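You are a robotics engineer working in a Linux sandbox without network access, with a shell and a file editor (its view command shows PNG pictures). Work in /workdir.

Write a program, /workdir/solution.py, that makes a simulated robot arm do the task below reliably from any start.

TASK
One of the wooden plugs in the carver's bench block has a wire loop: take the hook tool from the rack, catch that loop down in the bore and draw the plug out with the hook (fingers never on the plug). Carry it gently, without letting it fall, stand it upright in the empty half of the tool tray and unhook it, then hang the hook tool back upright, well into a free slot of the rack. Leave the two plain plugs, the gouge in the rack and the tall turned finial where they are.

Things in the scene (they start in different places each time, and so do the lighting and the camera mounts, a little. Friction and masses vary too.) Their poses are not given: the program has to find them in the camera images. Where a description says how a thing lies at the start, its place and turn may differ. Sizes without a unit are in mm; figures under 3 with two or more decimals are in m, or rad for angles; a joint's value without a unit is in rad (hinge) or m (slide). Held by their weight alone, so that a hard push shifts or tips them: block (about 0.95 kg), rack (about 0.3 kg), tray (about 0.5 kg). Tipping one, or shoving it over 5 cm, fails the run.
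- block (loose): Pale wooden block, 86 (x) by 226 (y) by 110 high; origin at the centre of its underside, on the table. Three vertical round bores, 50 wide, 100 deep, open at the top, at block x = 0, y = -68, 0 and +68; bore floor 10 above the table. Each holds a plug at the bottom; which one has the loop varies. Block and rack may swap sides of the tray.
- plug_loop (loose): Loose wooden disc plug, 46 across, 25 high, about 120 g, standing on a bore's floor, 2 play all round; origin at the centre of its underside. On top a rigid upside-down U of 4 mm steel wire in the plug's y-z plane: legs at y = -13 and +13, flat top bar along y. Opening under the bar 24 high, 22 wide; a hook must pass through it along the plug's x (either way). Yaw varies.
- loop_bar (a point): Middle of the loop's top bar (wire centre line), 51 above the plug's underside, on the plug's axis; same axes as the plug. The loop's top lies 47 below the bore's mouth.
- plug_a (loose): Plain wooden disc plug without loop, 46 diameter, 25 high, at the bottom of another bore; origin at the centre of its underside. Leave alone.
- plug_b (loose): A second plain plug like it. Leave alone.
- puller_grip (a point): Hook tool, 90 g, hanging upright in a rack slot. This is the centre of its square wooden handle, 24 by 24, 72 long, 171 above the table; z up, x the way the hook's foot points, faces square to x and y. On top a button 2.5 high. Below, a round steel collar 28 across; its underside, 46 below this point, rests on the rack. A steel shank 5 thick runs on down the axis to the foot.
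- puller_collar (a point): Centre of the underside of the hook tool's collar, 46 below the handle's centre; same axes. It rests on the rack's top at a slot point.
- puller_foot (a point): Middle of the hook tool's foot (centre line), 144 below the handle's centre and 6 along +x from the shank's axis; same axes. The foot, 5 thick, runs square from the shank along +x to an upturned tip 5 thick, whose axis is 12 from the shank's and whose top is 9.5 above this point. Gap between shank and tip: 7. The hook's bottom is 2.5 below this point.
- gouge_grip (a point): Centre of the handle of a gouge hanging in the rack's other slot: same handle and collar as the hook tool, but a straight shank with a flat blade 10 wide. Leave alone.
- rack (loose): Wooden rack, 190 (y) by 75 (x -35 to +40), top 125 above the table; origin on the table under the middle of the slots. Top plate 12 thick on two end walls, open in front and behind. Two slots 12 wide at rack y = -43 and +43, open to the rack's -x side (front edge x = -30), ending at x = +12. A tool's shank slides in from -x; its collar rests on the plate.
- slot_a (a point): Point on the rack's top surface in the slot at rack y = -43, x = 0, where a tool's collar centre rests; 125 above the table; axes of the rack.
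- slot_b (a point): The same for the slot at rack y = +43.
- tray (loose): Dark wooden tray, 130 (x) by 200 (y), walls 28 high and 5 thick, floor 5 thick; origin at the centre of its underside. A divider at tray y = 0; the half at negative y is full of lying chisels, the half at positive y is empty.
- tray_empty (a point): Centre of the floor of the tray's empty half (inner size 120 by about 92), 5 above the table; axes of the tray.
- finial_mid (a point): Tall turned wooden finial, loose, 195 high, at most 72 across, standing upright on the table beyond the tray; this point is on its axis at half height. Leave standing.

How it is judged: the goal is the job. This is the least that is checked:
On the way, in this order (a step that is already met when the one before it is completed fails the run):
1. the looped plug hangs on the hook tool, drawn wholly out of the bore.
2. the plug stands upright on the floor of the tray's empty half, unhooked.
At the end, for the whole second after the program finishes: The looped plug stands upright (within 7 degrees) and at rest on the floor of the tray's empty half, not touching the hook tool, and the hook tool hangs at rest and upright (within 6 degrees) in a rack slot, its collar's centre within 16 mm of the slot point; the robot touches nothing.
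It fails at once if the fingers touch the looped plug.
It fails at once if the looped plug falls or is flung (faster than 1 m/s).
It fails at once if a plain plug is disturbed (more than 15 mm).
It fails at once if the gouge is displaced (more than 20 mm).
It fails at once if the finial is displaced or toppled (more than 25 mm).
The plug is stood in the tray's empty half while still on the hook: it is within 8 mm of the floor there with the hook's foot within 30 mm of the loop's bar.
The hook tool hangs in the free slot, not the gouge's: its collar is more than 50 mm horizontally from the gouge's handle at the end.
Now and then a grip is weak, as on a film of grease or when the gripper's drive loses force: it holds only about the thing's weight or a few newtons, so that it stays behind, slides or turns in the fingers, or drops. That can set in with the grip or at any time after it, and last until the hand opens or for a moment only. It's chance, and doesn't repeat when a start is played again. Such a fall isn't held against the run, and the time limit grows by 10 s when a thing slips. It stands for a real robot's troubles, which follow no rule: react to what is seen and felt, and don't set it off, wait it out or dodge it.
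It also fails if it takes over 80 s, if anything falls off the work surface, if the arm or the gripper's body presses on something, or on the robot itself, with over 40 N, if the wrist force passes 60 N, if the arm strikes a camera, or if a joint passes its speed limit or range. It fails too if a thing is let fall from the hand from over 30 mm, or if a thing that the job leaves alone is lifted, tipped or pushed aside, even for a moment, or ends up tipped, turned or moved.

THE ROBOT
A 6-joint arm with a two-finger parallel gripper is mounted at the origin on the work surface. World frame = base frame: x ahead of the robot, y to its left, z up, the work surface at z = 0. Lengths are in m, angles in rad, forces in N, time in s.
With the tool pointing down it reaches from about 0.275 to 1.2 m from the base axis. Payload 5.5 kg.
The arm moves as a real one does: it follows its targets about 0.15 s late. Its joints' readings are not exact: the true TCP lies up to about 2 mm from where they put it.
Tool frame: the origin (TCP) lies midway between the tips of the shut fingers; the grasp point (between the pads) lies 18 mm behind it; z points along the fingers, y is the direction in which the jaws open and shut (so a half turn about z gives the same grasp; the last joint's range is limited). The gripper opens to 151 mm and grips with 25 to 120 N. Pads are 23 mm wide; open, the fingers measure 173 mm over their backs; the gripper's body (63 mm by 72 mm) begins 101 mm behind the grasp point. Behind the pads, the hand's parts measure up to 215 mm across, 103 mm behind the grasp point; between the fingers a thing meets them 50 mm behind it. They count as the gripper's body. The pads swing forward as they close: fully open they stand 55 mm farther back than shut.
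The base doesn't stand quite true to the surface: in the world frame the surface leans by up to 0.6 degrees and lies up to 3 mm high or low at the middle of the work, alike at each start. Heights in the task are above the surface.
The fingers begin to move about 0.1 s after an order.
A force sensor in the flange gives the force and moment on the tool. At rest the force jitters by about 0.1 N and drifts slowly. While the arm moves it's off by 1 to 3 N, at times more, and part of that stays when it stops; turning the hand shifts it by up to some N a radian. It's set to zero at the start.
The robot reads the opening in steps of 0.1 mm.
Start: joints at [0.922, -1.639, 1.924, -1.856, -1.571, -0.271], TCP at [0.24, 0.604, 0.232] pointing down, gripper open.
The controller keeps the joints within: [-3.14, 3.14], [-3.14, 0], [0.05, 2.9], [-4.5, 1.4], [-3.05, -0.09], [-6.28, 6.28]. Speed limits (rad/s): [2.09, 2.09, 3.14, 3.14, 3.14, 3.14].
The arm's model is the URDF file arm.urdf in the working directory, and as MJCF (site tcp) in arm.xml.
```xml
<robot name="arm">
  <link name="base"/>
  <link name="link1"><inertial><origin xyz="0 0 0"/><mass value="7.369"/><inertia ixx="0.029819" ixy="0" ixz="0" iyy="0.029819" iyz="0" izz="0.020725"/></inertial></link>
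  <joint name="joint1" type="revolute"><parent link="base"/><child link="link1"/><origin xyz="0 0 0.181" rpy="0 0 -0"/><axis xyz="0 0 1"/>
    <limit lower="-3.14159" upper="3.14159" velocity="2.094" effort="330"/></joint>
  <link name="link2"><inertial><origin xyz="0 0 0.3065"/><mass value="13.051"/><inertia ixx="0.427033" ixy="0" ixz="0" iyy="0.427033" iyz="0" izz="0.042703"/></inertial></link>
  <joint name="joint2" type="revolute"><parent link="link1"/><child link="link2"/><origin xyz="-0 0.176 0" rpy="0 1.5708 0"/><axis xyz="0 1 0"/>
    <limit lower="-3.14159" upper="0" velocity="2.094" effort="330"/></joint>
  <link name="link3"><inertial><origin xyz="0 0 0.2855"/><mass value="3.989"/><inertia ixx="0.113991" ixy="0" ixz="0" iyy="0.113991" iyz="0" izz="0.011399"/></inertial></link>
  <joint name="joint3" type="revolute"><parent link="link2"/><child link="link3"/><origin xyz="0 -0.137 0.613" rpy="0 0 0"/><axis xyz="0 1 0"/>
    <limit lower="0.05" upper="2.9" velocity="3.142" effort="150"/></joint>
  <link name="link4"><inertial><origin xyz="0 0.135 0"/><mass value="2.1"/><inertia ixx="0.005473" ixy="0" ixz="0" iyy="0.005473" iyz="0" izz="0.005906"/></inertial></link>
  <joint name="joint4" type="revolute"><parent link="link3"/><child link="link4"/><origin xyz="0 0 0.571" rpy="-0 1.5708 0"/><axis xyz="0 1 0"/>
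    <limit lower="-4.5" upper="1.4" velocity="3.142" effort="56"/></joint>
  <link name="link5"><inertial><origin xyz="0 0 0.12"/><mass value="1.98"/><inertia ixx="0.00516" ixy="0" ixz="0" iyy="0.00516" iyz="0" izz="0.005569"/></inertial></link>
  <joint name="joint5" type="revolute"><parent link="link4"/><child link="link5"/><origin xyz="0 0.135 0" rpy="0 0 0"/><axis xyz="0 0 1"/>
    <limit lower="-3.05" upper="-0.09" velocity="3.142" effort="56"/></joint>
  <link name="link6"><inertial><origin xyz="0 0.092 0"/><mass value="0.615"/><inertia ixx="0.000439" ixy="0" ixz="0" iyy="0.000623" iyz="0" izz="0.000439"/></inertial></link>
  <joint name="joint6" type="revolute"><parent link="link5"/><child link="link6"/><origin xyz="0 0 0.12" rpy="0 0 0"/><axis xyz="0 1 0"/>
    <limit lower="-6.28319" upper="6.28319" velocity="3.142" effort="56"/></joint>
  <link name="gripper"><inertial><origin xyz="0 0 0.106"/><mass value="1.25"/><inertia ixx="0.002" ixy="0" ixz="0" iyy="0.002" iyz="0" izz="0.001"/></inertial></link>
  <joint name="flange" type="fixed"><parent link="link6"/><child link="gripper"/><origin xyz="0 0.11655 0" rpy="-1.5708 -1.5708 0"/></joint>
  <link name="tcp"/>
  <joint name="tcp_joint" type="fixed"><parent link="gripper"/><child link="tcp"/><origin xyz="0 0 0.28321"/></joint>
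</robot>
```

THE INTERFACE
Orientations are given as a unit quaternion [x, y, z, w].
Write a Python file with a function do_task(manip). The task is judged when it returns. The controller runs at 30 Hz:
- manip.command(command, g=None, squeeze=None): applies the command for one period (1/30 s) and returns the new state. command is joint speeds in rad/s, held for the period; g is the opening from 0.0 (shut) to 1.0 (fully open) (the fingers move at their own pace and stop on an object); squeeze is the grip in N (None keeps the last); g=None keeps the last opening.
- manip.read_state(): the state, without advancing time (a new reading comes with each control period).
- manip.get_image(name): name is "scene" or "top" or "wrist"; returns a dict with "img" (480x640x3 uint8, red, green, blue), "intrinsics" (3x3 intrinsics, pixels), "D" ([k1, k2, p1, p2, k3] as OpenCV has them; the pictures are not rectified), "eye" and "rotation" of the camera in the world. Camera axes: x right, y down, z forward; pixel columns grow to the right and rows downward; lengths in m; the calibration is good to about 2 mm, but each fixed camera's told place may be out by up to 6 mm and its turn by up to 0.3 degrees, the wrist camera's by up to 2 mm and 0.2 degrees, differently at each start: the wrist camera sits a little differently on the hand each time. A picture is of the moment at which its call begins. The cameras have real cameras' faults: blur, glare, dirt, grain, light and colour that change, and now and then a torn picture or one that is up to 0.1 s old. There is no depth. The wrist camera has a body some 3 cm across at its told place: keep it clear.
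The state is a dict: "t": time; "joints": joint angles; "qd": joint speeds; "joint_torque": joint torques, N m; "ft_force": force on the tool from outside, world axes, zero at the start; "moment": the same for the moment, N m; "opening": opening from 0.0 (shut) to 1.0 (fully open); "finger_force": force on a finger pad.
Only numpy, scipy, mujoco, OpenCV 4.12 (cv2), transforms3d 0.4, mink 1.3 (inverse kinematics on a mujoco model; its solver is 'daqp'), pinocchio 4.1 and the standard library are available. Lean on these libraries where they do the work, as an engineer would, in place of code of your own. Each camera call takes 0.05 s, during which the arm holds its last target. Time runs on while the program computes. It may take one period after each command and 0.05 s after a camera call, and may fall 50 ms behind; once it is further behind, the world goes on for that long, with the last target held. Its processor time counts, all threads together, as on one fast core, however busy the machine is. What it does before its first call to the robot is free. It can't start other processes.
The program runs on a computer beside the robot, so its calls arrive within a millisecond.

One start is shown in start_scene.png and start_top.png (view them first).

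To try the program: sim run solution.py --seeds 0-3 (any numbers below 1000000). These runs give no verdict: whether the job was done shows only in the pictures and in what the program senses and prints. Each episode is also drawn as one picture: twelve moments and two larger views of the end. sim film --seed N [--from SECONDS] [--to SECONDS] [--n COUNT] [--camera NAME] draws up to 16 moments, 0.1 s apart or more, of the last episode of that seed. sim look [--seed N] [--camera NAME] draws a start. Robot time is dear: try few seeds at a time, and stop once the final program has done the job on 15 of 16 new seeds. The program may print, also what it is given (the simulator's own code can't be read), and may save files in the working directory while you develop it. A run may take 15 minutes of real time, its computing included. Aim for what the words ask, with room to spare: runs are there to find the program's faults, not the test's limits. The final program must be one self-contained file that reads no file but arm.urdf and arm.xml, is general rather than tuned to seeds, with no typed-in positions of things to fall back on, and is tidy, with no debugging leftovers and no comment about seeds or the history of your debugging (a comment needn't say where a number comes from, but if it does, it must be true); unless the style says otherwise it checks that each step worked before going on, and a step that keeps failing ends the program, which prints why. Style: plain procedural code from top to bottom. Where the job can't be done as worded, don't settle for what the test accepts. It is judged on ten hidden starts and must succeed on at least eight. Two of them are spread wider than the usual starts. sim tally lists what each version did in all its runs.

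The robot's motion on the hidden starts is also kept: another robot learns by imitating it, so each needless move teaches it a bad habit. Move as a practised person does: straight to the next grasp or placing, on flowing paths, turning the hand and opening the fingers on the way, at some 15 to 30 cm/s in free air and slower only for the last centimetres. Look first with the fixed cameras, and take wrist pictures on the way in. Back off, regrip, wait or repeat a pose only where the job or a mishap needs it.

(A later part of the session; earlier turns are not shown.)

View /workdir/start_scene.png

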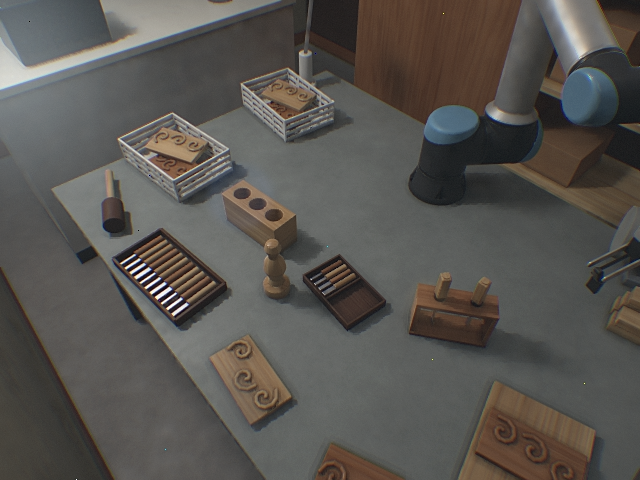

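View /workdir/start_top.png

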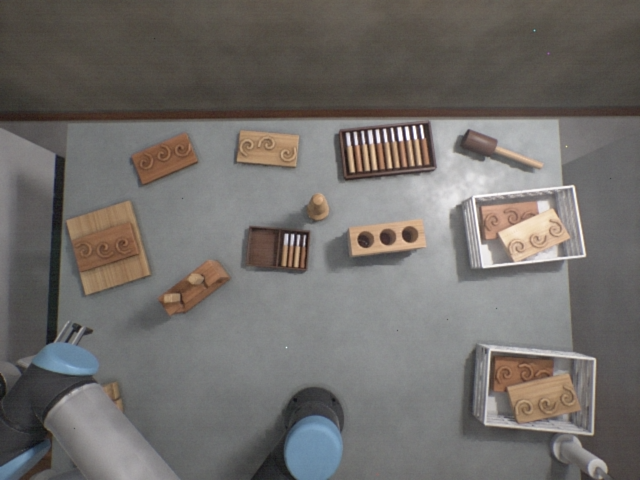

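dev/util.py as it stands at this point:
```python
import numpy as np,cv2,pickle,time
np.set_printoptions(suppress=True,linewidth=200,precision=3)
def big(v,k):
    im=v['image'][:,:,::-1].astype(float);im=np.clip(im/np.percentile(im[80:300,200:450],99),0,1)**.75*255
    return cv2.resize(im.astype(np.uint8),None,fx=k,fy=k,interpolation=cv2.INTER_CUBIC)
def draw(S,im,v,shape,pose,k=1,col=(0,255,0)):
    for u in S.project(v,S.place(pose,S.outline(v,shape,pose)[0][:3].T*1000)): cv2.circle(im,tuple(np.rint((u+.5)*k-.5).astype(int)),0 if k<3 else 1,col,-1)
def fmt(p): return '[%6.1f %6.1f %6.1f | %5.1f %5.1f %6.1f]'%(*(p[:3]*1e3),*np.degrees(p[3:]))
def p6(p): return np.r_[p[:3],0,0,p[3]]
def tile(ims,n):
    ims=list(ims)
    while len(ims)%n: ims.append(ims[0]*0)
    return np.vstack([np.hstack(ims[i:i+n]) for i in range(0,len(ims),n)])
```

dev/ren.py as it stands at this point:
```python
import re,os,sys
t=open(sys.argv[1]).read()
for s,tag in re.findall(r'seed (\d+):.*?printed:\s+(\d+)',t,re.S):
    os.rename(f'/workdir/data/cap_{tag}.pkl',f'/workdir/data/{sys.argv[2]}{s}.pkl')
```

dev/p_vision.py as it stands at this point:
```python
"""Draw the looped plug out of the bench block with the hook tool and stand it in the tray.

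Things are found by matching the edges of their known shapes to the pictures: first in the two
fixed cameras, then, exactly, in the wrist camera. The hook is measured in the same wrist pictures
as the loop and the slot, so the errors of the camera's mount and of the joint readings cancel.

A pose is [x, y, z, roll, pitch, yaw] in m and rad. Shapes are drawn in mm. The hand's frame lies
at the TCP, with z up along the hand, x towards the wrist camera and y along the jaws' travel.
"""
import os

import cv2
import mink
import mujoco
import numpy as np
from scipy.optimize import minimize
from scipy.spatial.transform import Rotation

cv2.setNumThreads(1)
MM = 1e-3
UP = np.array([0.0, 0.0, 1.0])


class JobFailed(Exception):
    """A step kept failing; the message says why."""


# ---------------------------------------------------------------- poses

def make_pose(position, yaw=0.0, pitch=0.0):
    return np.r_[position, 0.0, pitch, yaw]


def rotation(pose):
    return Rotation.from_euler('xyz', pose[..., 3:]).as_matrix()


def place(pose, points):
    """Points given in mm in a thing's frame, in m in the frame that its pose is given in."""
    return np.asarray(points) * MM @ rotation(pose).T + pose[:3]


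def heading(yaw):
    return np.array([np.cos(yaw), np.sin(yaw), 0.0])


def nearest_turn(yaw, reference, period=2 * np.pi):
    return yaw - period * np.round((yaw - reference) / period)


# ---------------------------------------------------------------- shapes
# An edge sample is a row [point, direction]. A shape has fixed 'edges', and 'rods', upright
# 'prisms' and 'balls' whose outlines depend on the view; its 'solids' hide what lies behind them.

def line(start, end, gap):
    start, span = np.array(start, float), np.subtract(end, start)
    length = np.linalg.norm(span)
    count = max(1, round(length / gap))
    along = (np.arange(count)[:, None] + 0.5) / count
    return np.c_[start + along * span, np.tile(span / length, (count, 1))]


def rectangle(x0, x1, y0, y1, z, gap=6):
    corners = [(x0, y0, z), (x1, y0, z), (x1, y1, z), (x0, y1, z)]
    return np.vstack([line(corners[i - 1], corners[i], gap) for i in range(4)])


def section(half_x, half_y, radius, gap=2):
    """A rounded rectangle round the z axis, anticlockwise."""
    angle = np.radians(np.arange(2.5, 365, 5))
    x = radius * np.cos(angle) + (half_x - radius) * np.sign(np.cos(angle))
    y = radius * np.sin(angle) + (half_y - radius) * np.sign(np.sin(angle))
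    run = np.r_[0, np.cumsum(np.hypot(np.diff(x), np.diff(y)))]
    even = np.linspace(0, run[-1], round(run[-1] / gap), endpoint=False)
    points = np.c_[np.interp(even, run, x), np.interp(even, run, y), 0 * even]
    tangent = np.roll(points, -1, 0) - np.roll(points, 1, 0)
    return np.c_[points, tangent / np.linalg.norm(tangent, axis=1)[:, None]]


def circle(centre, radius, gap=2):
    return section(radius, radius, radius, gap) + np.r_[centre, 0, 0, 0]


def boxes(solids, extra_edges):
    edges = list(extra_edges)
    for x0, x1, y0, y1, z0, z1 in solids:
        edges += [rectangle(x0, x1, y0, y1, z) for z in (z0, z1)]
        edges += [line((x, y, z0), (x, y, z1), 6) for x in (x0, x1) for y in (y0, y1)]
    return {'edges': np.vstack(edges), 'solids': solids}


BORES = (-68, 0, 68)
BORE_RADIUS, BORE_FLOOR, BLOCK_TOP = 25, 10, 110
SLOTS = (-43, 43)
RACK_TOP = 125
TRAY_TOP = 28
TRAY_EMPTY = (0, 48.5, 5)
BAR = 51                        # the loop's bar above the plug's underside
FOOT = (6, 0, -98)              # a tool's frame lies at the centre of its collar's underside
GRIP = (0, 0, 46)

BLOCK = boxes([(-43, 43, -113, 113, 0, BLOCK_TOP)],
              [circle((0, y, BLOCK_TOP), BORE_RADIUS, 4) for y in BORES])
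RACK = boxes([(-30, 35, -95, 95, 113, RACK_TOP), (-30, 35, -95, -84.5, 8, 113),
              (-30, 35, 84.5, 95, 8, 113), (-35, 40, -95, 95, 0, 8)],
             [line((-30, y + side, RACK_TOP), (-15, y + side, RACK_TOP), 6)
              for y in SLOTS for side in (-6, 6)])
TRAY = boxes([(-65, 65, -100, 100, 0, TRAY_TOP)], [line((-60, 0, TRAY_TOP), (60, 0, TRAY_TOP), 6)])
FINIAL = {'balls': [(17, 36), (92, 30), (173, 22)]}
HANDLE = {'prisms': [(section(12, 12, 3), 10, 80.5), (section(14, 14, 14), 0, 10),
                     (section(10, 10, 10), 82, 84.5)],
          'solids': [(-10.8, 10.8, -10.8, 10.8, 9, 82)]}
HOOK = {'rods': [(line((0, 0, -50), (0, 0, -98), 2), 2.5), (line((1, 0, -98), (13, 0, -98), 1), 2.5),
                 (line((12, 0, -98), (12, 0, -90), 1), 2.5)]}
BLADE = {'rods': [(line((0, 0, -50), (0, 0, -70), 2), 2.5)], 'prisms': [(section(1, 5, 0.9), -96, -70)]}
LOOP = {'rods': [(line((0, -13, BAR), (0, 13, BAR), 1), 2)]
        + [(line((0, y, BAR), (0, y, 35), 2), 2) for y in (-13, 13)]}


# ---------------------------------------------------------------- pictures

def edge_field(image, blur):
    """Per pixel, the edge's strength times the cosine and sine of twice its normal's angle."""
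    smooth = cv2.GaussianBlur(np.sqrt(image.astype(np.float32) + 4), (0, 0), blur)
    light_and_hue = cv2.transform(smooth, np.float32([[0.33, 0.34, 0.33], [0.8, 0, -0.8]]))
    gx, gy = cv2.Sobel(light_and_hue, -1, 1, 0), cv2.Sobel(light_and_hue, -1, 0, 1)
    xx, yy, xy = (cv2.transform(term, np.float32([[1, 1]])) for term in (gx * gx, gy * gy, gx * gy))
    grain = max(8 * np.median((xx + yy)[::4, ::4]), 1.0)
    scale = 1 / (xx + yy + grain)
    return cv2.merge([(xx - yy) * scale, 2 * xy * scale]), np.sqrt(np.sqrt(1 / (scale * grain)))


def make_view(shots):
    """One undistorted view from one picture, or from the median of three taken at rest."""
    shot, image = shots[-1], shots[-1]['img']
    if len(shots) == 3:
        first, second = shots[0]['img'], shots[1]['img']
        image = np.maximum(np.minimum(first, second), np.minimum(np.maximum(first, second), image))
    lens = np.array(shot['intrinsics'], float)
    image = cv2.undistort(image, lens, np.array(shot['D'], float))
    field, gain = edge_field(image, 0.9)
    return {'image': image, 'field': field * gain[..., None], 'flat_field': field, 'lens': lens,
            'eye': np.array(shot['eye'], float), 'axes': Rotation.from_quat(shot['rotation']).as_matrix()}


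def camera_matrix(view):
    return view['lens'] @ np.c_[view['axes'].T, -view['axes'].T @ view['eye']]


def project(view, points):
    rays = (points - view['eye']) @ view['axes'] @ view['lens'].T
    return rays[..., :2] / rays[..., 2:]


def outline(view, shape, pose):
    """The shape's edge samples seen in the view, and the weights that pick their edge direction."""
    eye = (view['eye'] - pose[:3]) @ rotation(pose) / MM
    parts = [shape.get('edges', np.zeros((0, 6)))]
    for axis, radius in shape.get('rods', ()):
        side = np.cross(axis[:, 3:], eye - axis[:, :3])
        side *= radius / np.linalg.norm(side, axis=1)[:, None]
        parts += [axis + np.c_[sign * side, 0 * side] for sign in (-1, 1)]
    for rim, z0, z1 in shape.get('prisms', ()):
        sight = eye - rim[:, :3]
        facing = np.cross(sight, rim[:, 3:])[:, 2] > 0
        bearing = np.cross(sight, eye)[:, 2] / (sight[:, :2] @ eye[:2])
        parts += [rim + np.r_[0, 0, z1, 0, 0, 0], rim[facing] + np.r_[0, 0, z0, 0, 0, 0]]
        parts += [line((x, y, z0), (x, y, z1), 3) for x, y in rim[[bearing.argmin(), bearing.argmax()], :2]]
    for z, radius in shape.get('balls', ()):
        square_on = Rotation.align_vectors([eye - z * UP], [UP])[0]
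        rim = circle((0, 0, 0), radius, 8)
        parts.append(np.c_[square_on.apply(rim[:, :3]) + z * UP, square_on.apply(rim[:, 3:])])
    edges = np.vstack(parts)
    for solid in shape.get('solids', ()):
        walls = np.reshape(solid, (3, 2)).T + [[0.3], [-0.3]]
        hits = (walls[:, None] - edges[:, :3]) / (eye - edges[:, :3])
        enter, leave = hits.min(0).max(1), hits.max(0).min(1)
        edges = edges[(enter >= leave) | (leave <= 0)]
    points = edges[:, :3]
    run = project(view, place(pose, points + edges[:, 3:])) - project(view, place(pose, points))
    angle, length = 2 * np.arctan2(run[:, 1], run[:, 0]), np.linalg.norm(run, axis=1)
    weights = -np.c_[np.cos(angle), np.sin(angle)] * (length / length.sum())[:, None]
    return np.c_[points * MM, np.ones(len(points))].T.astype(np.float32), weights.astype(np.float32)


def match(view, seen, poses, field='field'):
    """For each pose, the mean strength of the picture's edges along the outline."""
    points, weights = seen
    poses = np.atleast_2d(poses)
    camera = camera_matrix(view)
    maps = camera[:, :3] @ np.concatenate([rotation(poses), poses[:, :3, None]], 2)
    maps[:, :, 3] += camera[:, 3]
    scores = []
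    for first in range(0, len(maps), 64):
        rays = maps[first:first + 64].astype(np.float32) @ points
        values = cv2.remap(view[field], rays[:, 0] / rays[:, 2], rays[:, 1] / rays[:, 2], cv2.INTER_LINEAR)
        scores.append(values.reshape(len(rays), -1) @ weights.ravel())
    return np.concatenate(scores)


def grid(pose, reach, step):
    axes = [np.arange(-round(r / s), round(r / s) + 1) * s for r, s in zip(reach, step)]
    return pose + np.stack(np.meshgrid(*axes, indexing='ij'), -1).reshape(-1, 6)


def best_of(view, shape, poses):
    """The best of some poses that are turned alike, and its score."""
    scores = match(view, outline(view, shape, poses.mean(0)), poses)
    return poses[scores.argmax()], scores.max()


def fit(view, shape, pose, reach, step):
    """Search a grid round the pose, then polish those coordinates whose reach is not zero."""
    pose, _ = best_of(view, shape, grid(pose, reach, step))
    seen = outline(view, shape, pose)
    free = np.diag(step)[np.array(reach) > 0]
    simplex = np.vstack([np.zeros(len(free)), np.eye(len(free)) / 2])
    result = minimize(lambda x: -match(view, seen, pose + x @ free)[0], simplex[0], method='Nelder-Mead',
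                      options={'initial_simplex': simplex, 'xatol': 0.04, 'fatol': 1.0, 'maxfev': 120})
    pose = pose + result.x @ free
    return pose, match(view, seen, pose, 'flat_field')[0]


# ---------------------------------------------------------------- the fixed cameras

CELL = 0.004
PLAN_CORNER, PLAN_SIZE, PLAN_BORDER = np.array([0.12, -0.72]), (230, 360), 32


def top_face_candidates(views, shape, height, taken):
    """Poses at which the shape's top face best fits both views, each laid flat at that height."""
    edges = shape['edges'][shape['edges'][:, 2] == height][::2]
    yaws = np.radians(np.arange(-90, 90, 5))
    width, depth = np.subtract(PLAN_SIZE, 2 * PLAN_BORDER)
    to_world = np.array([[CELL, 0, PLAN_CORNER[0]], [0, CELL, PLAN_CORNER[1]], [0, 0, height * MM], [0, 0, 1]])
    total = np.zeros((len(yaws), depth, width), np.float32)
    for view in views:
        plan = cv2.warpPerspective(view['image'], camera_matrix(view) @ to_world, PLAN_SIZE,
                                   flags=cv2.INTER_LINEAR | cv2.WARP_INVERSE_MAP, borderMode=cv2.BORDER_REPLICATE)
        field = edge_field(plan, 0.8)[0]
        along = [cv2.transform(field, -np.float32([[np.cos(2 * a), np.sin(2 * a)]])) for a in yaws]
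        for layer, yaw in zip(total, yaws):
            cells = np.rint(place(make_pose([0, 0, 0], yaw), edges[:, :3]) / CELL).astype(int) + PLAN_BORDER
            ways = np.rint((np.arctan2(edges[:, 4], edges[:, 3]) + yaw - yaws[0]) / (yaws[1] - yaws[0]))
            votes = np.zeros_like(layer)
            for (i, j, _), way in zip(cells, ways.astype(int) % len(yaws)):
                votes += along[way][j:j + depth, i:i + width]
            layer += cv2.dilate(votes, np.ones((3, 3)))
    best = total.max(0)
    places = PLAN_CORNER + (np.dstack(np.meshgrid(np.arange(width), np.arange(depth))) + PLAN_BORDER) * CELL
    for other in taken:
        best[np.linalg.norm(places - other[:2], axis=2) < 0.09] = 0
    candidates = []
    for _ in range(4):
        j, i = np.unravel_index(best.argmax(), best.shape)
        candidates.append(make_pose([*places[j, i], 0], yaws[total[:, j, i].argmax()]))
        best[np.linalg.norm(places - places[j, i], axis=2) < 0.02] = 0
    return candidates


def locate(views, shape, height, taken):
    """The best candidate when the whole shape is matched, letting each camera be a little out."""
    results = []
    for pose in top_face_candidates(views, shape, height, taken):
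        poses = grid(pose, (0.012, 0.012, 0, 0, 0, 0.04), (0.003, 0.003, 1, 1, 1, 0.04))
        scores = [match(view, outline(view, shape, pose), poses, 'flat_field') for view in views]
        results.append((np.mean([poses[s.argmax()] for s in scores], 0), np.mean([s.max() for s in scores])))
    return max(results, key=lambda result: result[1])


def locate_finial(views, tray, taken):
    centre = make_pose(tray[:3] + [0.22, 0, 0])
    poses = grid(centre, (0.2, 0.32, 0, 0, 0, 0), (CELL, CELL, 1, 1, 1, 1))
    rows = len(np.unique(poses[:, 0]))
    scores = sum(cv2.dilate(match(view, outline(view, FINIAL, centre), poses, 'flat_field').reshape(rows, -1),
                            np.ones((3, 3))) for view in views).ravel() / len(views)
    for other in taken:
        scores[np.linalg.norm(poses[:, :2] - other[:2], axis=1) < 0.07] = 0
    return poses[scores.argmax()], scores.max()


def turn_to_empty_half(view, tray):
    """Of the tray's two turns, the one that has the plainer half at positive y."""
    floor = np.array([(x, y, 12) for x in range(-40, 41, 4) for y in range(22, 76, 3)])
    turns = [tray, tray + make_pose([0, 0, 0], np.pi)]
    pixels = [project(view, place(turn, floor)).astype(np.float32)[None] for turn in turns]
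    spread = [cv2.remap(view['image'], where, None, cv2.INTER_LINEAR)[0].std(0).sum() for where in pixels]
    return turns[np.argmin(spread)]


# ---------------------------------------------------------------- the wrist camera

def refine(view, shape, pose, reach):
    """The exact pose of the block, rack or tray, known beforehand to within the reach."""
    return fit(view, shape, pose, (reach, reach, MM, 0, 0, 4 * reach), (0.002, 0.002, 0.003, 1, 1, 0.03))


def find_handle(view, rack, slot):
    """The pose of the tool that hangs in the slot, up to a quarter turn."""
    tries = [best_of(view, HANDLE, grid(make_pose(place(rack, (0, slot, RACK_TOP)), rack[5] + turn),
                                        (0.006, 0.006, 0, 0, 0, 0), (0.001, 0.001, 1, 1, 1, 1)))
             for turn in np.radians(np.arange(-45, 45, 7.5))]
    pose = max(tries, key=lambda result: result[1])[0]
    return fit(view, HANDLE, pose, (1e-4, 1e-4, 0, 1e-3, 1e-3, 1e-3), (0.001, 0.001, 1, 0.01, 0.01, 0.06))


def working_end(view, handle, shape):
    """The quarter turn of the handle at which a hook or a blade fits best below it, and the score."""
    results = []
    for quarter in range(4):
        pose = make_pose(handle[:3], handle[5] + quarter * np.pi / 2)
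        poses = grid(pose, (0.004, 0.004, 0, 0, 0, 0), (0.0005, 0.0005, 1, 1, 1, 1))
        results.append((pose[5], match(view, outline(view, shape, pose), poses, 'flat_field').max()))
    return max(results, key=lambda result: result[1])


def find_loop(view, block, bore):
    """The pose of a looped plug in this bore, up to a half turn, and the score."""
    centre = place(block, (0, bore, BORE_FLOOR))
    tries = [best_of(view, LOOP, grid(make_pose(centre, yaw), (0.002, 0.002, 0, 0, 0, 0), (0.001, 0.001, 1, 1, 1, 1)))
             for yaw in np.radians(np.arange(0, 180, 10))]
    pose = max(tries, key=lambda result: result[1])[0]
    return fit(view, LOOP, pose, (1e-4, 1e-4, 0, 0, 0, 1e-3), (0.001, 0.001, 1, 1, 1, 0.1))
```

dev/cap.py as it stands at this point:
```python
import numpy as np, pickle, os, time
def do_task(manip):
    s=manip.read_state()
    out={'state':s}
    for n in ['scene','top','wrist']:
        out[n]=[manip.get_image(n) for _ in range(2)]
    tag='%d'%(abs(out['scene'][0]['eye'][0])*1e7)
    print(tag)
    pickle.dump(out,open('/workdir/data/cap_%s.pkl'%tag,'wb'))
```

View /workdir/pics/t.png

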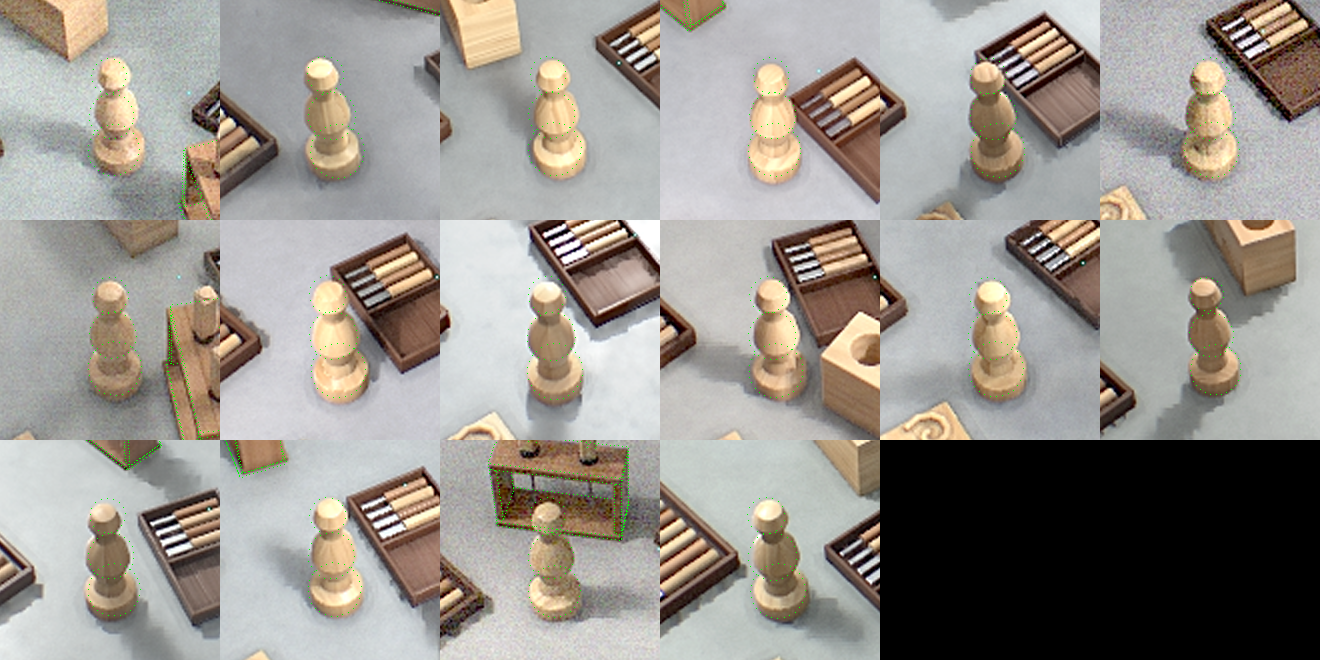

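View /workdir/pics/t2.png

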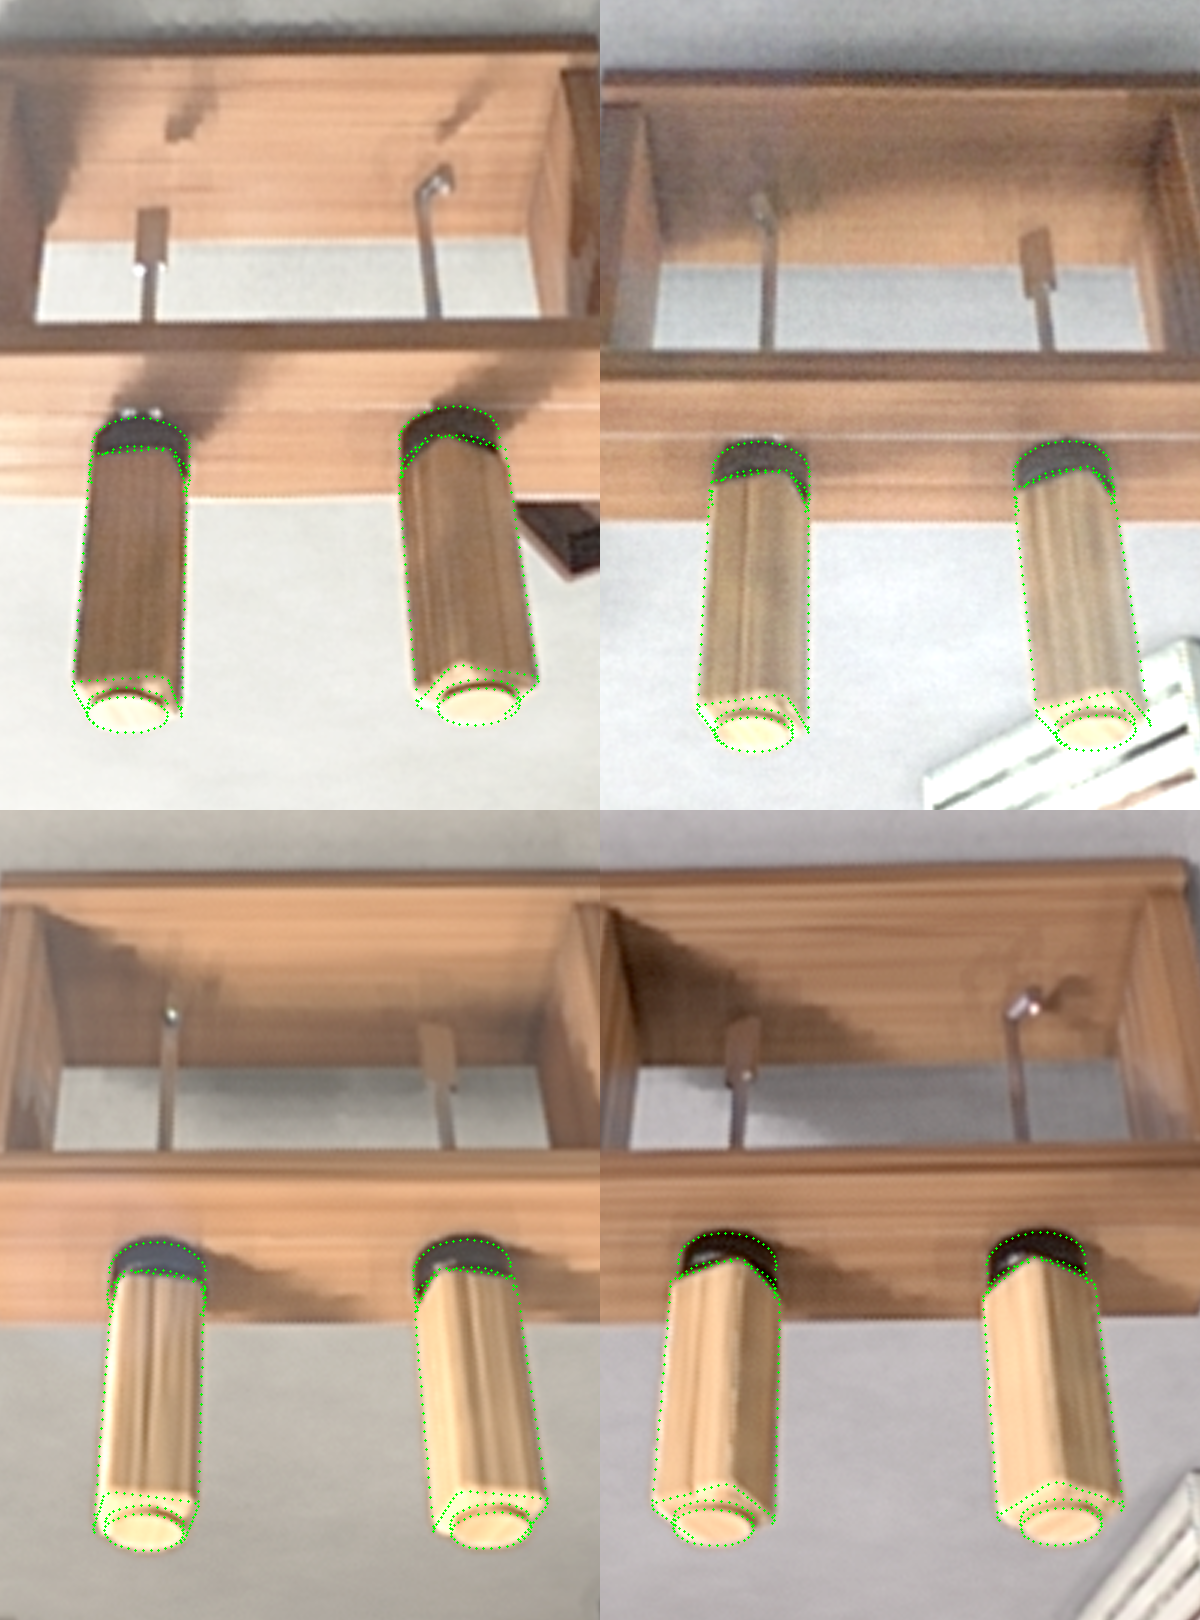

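```bash
cd /workdir; cat > dev/t2.py <<'E'
from util import *
import p_vision as S
def H(d):
    half,r,z0,z1,cr,ch,br,b0,b1=d
    return {'prisms': [(S.section(half, half, r), z0, z1), (S.section(cr,cr,cr), 0, ch),(S.section(br,br,br), b0, b1)],'solids': [(-10.8, 10.8, -10.8, 10.8, 9, 82)]}
d=np.array([12,3,10,80.5,14,10,10,82,84.5])
V=[]
for s in range(4):
    o=pickle.load(open(f'data/e{s}.pkl','rb'))
    vs=[S.make_view([o['shots'][n][0]]) for n in('back1','back2','hover')]
    rs=[S.refine(v,S.RACK,p6(o['r']),.016)[0] for v in vs]
    for y in S.SLOTS:
        h=S.find_handle(vs[1],rs[1],y)[0]
        V.append([vs,rs,np.r_[(h[:3]-rs[1][:3])@S.rotation(rs[1]),0,0,h[5]-rs[1][5]]])
def world(r,p): return np.r_[S.place(r,p[:3]*1000),p[3:5],p[5]+r[5]]
from scipy.optimize import minimize
for it in range(3):
    for x in V:
        vs,rs,p=x;M=H(d);ol=[S.outline(v,M,world(r,p)) for v,r in zip(vs,rs)];B=np.diag([.001,.001,1,.01,.01,.05])[[0,1,3,4,5]]
        r=minimize(lambda u:-sum(S.match(v,o,world(r,p+u@B))[0]*w for v,o,r,w in zip(vs,ol,rs,(1,1,2))),np.zeros(5),method='Nelder-Mead',options=dict(initial_simplex=np.vstack([np.zeros(5),np.eye(5)*2])))
        x[2]=p+r.x@B;print(fmt(x[2]))
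    for k in range(9):
        sc=[]
        for e in np.arange(-3,3.1,1)*.5:
            dd=d.copy();dd[k]+=e;M=H(dd)
            sc.append(np.mean([S.match(v,S.outline(v,M,world(r,p)),world(r,p))[0] for vs,rs,p in V for v,r in zip(vs,rs)]))
        d[k]+=(np.argmax(sc)-3)*.5
    print(d,max(sc))
E
python3 dev/t2.py
```

```text
[  -1.8  -43.8  125.0 |  -0.3   0.9  -20.8]
[  -3.4   43.3  125.0 |   0.1   0.3    6.7]
[  -1.0  -44.8  125.0 |  -0.3   0.4   31.2]
[  -2.4   43.8  125.0 |   0.8   0.4   13.6]
[  -0.9  -43.8  125.0 |  -1.2   2.0  -10.8]
[  -1.9   43.6  125.0 |  -1.0   2.2  -11.4]
[  -1.9  -44.3  125.0 |  -2.4   1.9  -32.8]
[   0.7   43.4  125.0 |   0.6   2.1   26.4]
[12.   3.5 11.5 80.  13.  11.5  9.  80.5 85. ] 1.5464033
[  -0.6  -43.2  125.0 |  -0.4   0.9  -26.3]
[  -2.5   43.3  125.0 |   0.2   0.5    8.0]
[  -0.5  -44.2  125.0 |  -0.1   0.4   32.6]
[  -2.3   43.6  125.0 |   0.9   0.9   15.2]
[  -0.3  -44.0  125.0 |  -1.7   1.7  -11.2]
[   0.2   43.7  125.0 |  -0.2   0.5  -10.2]
[  -0.4  -43.7  125.0 |  -1.1   1.0  -33.0]
[   1.7   43.9  125.0 |   0.8   1.1   27.0]
[12.   4.  12.5 80.  12.5 12.   9.  80.5 85. ] 1.6555701
[   0.1  -43.1  125.0 |  -0.1   0.5  -27.7]
[  -2.0   43.5  125.0 |   0.4   0.2    8.1]
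[  -0.3  -43.6  125.0 |   0.3   0.2   33.1]
[  -1.6   43.5  125.0 |   0.7   0.4   17.0]
[   0.4  -43.7  125.0 |  -1.4   1.2  -12.5]
[   0.7   43.6  125.0 |  -0.2   0.1   -9.9]
[   0.5  -43.4  125.0 |  -0.6   0.7  -33.8]
[   2.5   43.7  125.0 |   0.6   0.6   27.9]
[12.   5.5 13.  80.  12.  12.   9.  80.5 85. ] 1.696319
```

```bash
cd /workdir; python3 - <<'E'
s=open('dev/p_vision.py').read()
s=s.replace("""HANDLE = {'prisms': [(section(12, 12, 3), 10, 80.5), (section(14, 14, 14), 0, 10),
                     (section(10, 10, 10), 82, 84.5)],""","""HANDLE = {'prisms': [(section(12, 12, 3.5), 11.5, 80), (section(13.5, 13.5, 13.5), 0, 11),
                     (section(9.3, 9.3, 9.3), 81.5, 85)],""")
s=s.replace("""BLADE = {'rods': [(line((0, 0, -50), (0, 0, -70), 2), 2.5)], 'prisms': [(section(1, 5, 0.9), -96, -70)]}""",
"""BLADE = {'rods': [(line((0, 0, -50), (0, 0, -70), 2), 2.5)],
         'edges': np.vstack([line((0, y, -70), (0, y, -96), 2) for y in (-5, 5)])}
TOOL = {**HANDLE, 'rods': [(line((0, 0, 0), (0, 0, -50), 2), 2.5)] + HOOK['rods']}""")
s=s.replace("(1e-4, 1e-4, 0, 1e-3, 1e-3, 1e-3), (0.001, 0.001, 1, 0.01, 0.01, 0.06))","(1e-4, 1e-4, 0, 0, 0, 1e-3), (0.001, 0.001, 1, 1, 1, 0.06))")
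open('dev/p_vision.py','w').write(s)
E
cat > dev/p_job.py <<'E'


# ---------------------------------------------------------------- the arm

PERIOD = 1 / 30
FLIP = np.diag([1.0, -1.0, -1.0])       # between the hand's frame and the tool frame of the model
JOINT_SPEEDS = 0.8 * np.array([2.09, 2.09, 3.14, 3.14, 3.14, 3.14])
FREE, CARRY, NEAR, SLOW = 0.27, 0.2, 0.1, 0.035     # m/s
TURN_RATE, TILT_RATE = 1.5, 0.8                     # rad/s
STROKE, PAD_BACK = 0.151, 0.018
AJAR, SQUEEZE = 0.048, 40.0
KINEMATICS = mink.Configuration(
    mujoco.MjModel.from_xml_path(os.path.join(os.path.dirname(os.path.abspath(__file__)), 'arm.xml')))
REACH = mink.FrameTask('tcp', 'site', position_cost=1.0, orientation_cost=1.0)


def hand_pose(joints, near_yaw=0.0):
    KINEMATICS.update(joints)
    frame = KINEMATICS.get_transform_frame_to_world('tcp', 'site').as_matrix()
    _, pitch, yaw = Rotation.from_matrix(frame[:3, :3] @ FLIP).as_euler('xyz')
    return make_pose(frame[:3, 3], nearest_turn(yaw, near_yaw), pitch)


def step(arm, pose):
    """One control period towards the hand pose."""
    KINEMATICS.update(arm['joints'])
    REACH.set_target(mink.SE3.from_rotation_and_translation(mink.SO3.from_matrix(rotation(pose) @ FLIP), pose[:3]))
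    for _ in range(3):
        KINEMATICS.integrate_inplace(mink.solve_ik(KINEMATICS, [REACH], 1.0, 'daqp', 1e-9), 1.0)
    speeds = (KINEMATICS.q - arm['joints']) / PERIOD
    speeds /= max(1.0, np.max(np.abs(speeds) / JOINT_SPEEDS))
    arm['state'] = arm['manip'].command(speeds, arm['opening'] / STROKE, arm['squeeze'])
    arm['joints'] = arm['joints'] + speeds * PERIOD
    arm['pose'] = pose


def hold(arm, seconds):
    for _ in range(round(seconds / PERIOD)):
        step(arm, arm['pose'])


def move(arm, legs, ramp=0.4, force_limit=15.0):
    """Pass through the legs, each (pose, speed), rounding the start, the corners and the end over
    `ramp` seconds. If the wrist force changes by more than the limit, stop there and return False."""
    poses, times = [arm['pose']], [0.0]
    for pose, speed in legs:
        change = np.abs(pose - poses[-1])
        times.append(times[-1] + max(np.linalg.norm(change[:3]) / speed, change[4] / TILT_RATE,
                                     change[5] / TURN_RATE, 1e-6))
        poses.append(pose)
    window = np.hanning(round(ramp / PERIOD) + 1)[1:-1]
    ticks = np.arange(2 - len(window), np.ceil(times[-1] / PERIOD) + len(window)) * PERIOD
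    path = np.column_stack([np.convolve(np.interp(ticks, times, column), window / window.sum(), 'valid')
                            for column in np.transpose(poses)])
    usual, excess = arm['state']['ft_force'], np.zeros(3)
    for pose in path:
        step(arm, pose)
        excess = (excess + arm['state']['ft_force'] - usual) / 2
        if np.linalg.norm(excess) > force_limit:
            step(arm, hand_pose(arm['state']['joints'], pose[5]))
            return False
    return True


def shifted(pose, offset):
    return pose + np.r_[offset, 0, 0, 0]


def look(arm):
    """A wrist view once the arm has caught up with its target."""
    for _ in range(15):
        if np.abs(arm['state']['joints'] - arm['joints']).max() < 0.0008:
            break
        step(arm, arm['pose'])
    return make_view([arm['manip'].get_image('wrist') for _ in range(3)])


def in_hand(arm, view):
    """The same view with the camera placed in the hand's frame."""
    return {**view, **arm['mount']}


def hand_at(held, point, target, tool_yaw):
    """The hand pose that holds the tool upright at this yaw with its `point` at the target."""
    turn = held[5]
    pose = make_pose([0, 0, 0], tool_yaw - turn, -held[3] * np.sin(turn))
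    return shifted(pose, target - rotation(pose) @ place(held, point))


def route(arm, scene, goal, hang, speed):
    """Legs to the goal, straight seen from above and drawn taut over whatever stands in the way.
    `hang` is how far the load reaches below the TCP."""
    start = arm['pose']
    share = np.linspace(0, 1, 61)
    track = start[:3] + share[:, None] * (goal[:3] - start[:3])
    needed = track[:, 2].copy()
    for name, (half_x, half_y, top) in EXTENTS.items():
        local = np.abs((track - scene[name][:3]) @ rotation(scene[name]))[:, :2]
        gap = np.linalg.norm(np.maximum(local - np.array([half_x, half_y]) * MM, 0), axis=1)
        for radius, below in ((0.034, hang), (0.065, 0.0)):
            needed = np.maximum(needed, (gap < radius) * (scene[name][2] + top * MM + 0.016 + below))
    corners, at = [(0.0, start[2]), (0.0, needed[0])], 0
    while at < len(share) - 1:
        slopes = (needed[at + 1:] - needed[at]) / (share[at + 1:] - share[at])
        at += 1 + np.flatnonzero(slopes > slopes.max() - 1e-6)[-1]
        corners.append((share[at], needed[at]))
    points = np.array([[*(start + s * (goal - start))[:2], z] for s, z in corners + [(1.0, goal[2])]])
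    run = np.cumsum(np.linalg.norm(np.diff(points, axis=0), axis=1) + 1e-9)
    return [(np.r_[point, (start + s * (goal - start))[3:]], speed) for point, s in zip(points[1:], run / run[-1])]


# ---------------------------------------------------------------- the job

EXTENTS = {'block': (43, 113, BLOCK_TOP), 'rack': (35, 95, RACK_TOP), 'tray': (65, 100, TRAY_TOP),
           'finial': (36, 36, 195), 'gouge': (14, 14, 85)}


def survey(arm):
    views = [make_view([arm['manip'].get_image(name) for _ in range(3)]) for name in ('top', 'scene')]
    block, a = locate(views, BLOCK, BLOCK_TOP, [])
    tray, b = locate(views, TRAY, TRAY_TOP, [block])
    rack, c = locate(views, RACK, RACK_TOP, [block, tray])
    finial, d = locate_finial(views, tray, [block, tray, rack])
    print('survey', a, b, c, d)
    return {'block': block, 'tray': turn_to_empty_half(views[0], tray), 'rack': rack, 'finial': finial}


def rack_viewpoints(scene):
    """Hand poses for looking in under the rack's plate from behind, those clear of the finial first."""
    rack, ranked = scene['rack'], []
    for swing in np.radians([0, 15, -15, 30, -30]):
        way = heading(rack[5] + swing)
        eye = rack[:3] + 0.3 * way + 0.32 * UP
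        sight = np.vstack([np.linspace(place(rack, (0, y, 25)), eye, 40)[:25] for y in SLOTS])
        clear = np.linalg.norm(sight[:, :2] - scene['finial'][:2], axis=1).min()
        ranked.append((min(clear, 0.045), make_pose(rack[:3] + 0.085 * way + 0.215 * UP, rack[5] + swing, 0.75)))
    return [pose for _, pose in sorted(ranked, key=lambda entry: -entry[0])]


def find_hook(arm, scene):
    pose = rack_viewpoints(scene)[0]
    move(arm, [(shifted(pose, [0, 0, 0.03]) * 0.8 + arm['pose'] * 0.2, FREE), (pose, FREE)], 0.6)
    view = look(arm)
    hand = hand_pose(arm['state']['joints'])
    arm['mount'] = {'eye': (view['eye'] - hand[:3]) @ rotation(hand), 'axes': rotation(hand).T @ view['axes']}
    scene['rack'], score = refine(view, RACK, scene['rack'], 0.016)
    handles = [find_handle(view, scene['rack'], slot) for slot in SLOTS]
    hooks = [working_end(view, handle, HOOK) for handle, _ in handles]
    blades = [working_end(view, handle, BLADE) for handle, _ in handles]
    odds = [hook[1] - blade[1] for hook, blade in zip(hooks, blades)]
    print('rack', score, [h[1] for h in handles], hooks, blades)
    which = int(np.argmax(odds))
    scene['gouge'], scene['slot'] = handles[1 - which][0], SLOTS[which]
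    return make_pose(handles[which][0][:3], hooks[which][0])


def take_hook(arm, scene, hook):
    yaw = nearest_turn(hook[5] + np.pi / 2, arm['pose'][5], np.pi)
    grasp = make_pose(place(hook, GRIP) - PAD_BACK * UP, yaw)
    arm['opening'] = AJAR
    move(arm, [(shifted(grasp, 0.085 * UP), FREE), (shifted(grasp, 0.015 * UP), 0.15), (grasp, 0.06)])
    hold(arm, 0.1)
    arm['opening'] = 0.0
    hold(arm, 0.5)
    held = make_pose([0, 0, PAD_BACK - GRIP[2] * MM], nearest_turn(hook[5] - yaw, 0))
    view = look(arm)
    print('grip', arm['state']['opening'] * STROKE, arm['state']['finger_force'], scene['rack'])
    scene['rack'], score = refine(view, RACK, scene['rack'], 0.006)
    print('rack', score, scene['rack'])
    move(arm, [(shifted(grasp, 0.025 * UP), NEAR)], 0.3)
    look(arm)
    scene['hung_yaw'] = yaw + held[5]
    front = hand_at(held, (0, 0, 0), place(scene['rack'], (-70, scene['slot'], RACK_TOP + 50)), scene['hung_yaw'])
    move(arm, [(front, NEAR)])
    return held


def find_plug(arm, scene, held):
    block, yaw = scene['block'], arm['pose'][5]
    above = hand_at(held, FOOT, place(block, (0, 0, BLOCK_TOP + 25)) - 0.06 * heading(yaw), yaw + held[5])
    move(arm, route(arm, scene, above, 0.129, FREE))
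    view = look(arm)
    scene['block'], score = refine(view, BLOCK, block, 0.016)
    loops = [find_loop(view, scene['block'], bore) for bore in BORES]
    print('block', score, [l[1] for l in loops])
    which = int(np.argmax([l[1] for l in loops]))
    scene['bore'] = BORES[which]
    return loops[which][0]


def catch_loop(arm, scene, held, plug):
    yaw = nearest_turn(plug[5], arm['pose'][5] + held[5], np.pi)
    mouth = place(scene['block'], (0, scene['bore'], BLOCK_TOP + 20))
    move(arm, [(hand_at(held, FOOT, mouth - 0.0135 * heading(yaw), yaw), 0.15)])
    view = look(arm)
    scene['block'], score = refine(view, BLOCK, scene['block'], 0.004)
    plug, loop_score = find_loop(view, scene['block'], scene['bore'])
    held, tool_score = fit(in_hand(arm, view), TOOL, held, (0.006, 0.004, 0, 0, 0, 0), (0.001, 0.001, 0.002, 0.01, 1, 1))
    print('bore', score, loop_score, tool_score, held)
    yaw = nearest_turn(plug[5], yaw, np.pi)
    bar = place(plug, (0, 0, BAR))
    centre = place(scene['block'], (0, scene['bore'], BORE_FLOOR + BAR))
    beside = (bar + centre) / 2 - 0.0135 * heading(yaw)
    at = lambda point, rise: hand_at(held, FOOT, point + rise * MM * UP, yaw)
    ok = move(arm, [(at(beside, 55), 0.06), (at(beside, -10), 0.07), (at(beside, -17.5), SLOW), (at(bar, -17.5), SLOW),
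                    (at(bar, 0), SLOW)], 0.3, 6.0)
    print('threaded', ok)
    if not ok:
        raise JobFailed('contact')
    ok = move(arm, [(at(centre, 20), 0.06), (at(centre, 118), NEAR)], 0.3, 8.0)
    print('lifted', ok)
    look(arm)
    return held


def stand_plug(arm, scene, held):
    yaw = arm['pose'][5] + held[5]
    floor = place(scene['tray'], TRAY_EMPTY)
    at = lambda rise, back=0: hand_at(held, FOOT, floor + rise * MM * UP - back * MM * heading(yaw), yaw)
    move(arm, route(arm, scene, at(46.5 + 42), 0.173, CARRY), 0.8)
    view = look(arm)
    print('tray', scene['tray'])
    scene['tray'], score = refine(view, TRAY, scene['tray'], 0.016)
    print('tray', score, scene['tray'])
    floor = place(scene['tray'], TRAY_EMPTY)
    ok = move(arm, [(at(56), NEAR), (at(33.5), SLOW), (at(33.5, 20), 0.05), (at(70, 22), NEAR)], 0.3, 6.0)
    print('stood', ok)
    look(arm)


def hang_hook(arm, scene, held):
    at = lambda x, rise: hand_at(held, (0, 0, 0), place(scene['rack'], (x, scene['slot'], RACK_TOP + rise)), scene['hung_yaw'])
    move(arm, route(arm, scene, at(-70, 35), 0.129, FREE))
    view = look(arm)
    scene['rack'], score = refine(view, RACK, scene['rack'], 0.006)
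    print('rack', score, scene['rack'])
    ok = move(arm, [(at(-40, 22), NEAR), (at(0, 8), 0.07), (at(0, 0.5), SLOW)], 0.3, 6.0)
    hold(arm, 0.15)
    print('hung', ok, arm['state']['ft_force'])
    arm['opening'] = AJAR
    hold(arm, 0.35)
    move(arm, [(shifted(arm['pose'], 0.085 * UP), 0.18)])
    look(arm)


def do_task(manip):
    state = manip.read_state()
    arm = {'manip': manip, 'state': state, 'joints': np.array(state['joints']), 'pose': hand_pose(state['joints']),
           'opening': STROKE, 'squeeze': SQUEEZE}
    try:
        scene = survey(arm)
        hook = find_hook(arm, scene)
        held = take_hook(arm, scene, hook)
        plug = find_plug(arm, scene, held)
        held = catch_loop(arm, scene, held, plug)
        stand_plug(arm, scene, held)
        hang_hook(arm, scene, held)
    except JobFailed as reason:
        print('Stopped:', reason)
E
cat dev/p_vision.py dev/p_job.py > solution.py
cat > dev/rec.py <<'E'
import sys,pickle,time,traceback,numpy as np
sys.path.insert(0,'/workdir')
import solution as S
np.set_printoptions(suppress=True,linewidth=200,precision=4,legacy='1.25')
class Rec:
    def __init__(s,m): s.m=m;s.log=[];s.shots=[]
    def command(s,c,g=None,squeeze=None):
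        st=s.m.command(c,g,squeeze);s.log.append((np.array(c),g,st));return st
    def read_state(s): return s.m.read_state()
    def get_image(s,n):
        d=s.m.get_image(n);f=sys._getframe(1);names=[];loc={}
        while f:
            if f.f_globals is S.__dict__:
                names.append(f.f_code.co_name)
                for k in('held','scene','arm','plug','hook'):
                    if k in f.f_locals and k not in loc:
                        v=f.f_locals[k];loc[k]={a:b for a,b in v.items() if a!='manip'} if isinstance(v,dict) else v
            f=f.f_back
        s.shots.append((n,d,len(s.log),names,loc));return d
def do_task(m):
    r=Rec(m);tag='%d'%(time.time_ns()%10**12);print(tag)
    try: S.do_task(r)
    except Exception: traceback.print_exc(file=sys.stdout)
    finally: pickle.dump(dict(log=r.log,shots=r.shots),open('/workdir/data/cap_%s.pkl'%tag,'wb'))
E
cat > dev/go.sh <<'E'
sim run ${3:-dev/rec.py} --seeds $1 > data/log_$2.txt; cat data/log_$2.txt; python3 dev/ren.py data/log_$2.txt $2
E
bash dev/go.sh 0-1 a
```

```text
seed 0: ran (30.42 s, 0.42 s of it while the program computed)
  peaks (forces smoothed over 0.04 s; joint_speed as a share of its limit): {'wrist_N': 4.48, 'joint_speed': 0.49}
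  printed:
    564853071267
    survey 0.7672821 0.73143566 0.62156415 0.4717688
    rack 0.71640676 [0.7449824, 0.71228814] [(-0.850634098518953, 0.65219414), (2.896095682239653, 0.41197586)] [(0.7201622282759436, 0.88251805), (-0.24549697135014012, 0.857342)]
    grip 0.023014482758620686 39.73933327866689 [ 0.63    0.2175 -0.0004  0.      0.     -0.3919]
    rack 0.68072605 [ 0.6313  0.2165  0.0015  0.      0.     -0.3883]
    block 0.84570086 [0.7205133, 0.3554914, 0.074434094]
    bore 0.48470142 0.8110721 0.61346704 [ 0.0014 -0.0009 -0.028   0.      0.     -1.5708]
    threaded True
    lifted True
    tray [0.444  0.1015 0.     0.     0.     0.2145]
    tray 0.68069214 [ 0.4516  0.0864 -0.0009  0.      0.      0.2124]
    stood True
    rack 0.7150139 [ 0.631   0.2181  0.003   0.      0.     -0.3873]
    hung True [ 2.571  -0.8403 -0.4066]
seed 1: ran (30.17 s, 0.47 s of it while the program computed)
  peaks (forces smoothed over 0.04 s; joint_speed as a share of its limit): {'wrist_N': 4.9, 'joint_speed': 0.48}
  printed:
    564733048661
    survey 0.87900305 0.816566 0.71126974 0.59820855
    rack 0.7419605 [0.67684656, 0.7119162] [(4.131620936625212, 0.41421986), (0.7590461734713305, 0.6897637)] [(0.9900282830354185, 0.8448663), (2.329842500266227, 0.90849686)]
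    grip 0.022910344827586207 40.2703732252121 [ 0.4217 -0.2303  0.001   0.      0.      0.5159]
    rack 0.63781327 [ 0.4229 -0.2279  0.0021  0.      0.      0.5199]
    block 0.86627346 [0.19635332, 0.3280809, 0.7430181]
    bore 0.6432735 0.85055554 0.5887964 [ 0.0004  0.0007 -0.028   0.      0.      1.5708]
    threaded True
    lifted True
    tray [ 0.469   0.0155  0.      0.      0.     -0.0873]
    tray 0.5901633 [ 0.4665  0.004   0.001   0.      0.     -0.0986]
    stood True
    rack 0.63690424 [ 0.4235 -0.228   0.0019  0.      0.      0.508 ]
    hung True [-6.5316  2.3897 -0.9193]
seed 0 drawn, picture: /workdir/pics/film_24_0.png
seed 1 drawn, picture: /workdir/pics/film_24_1.png
2 run
```

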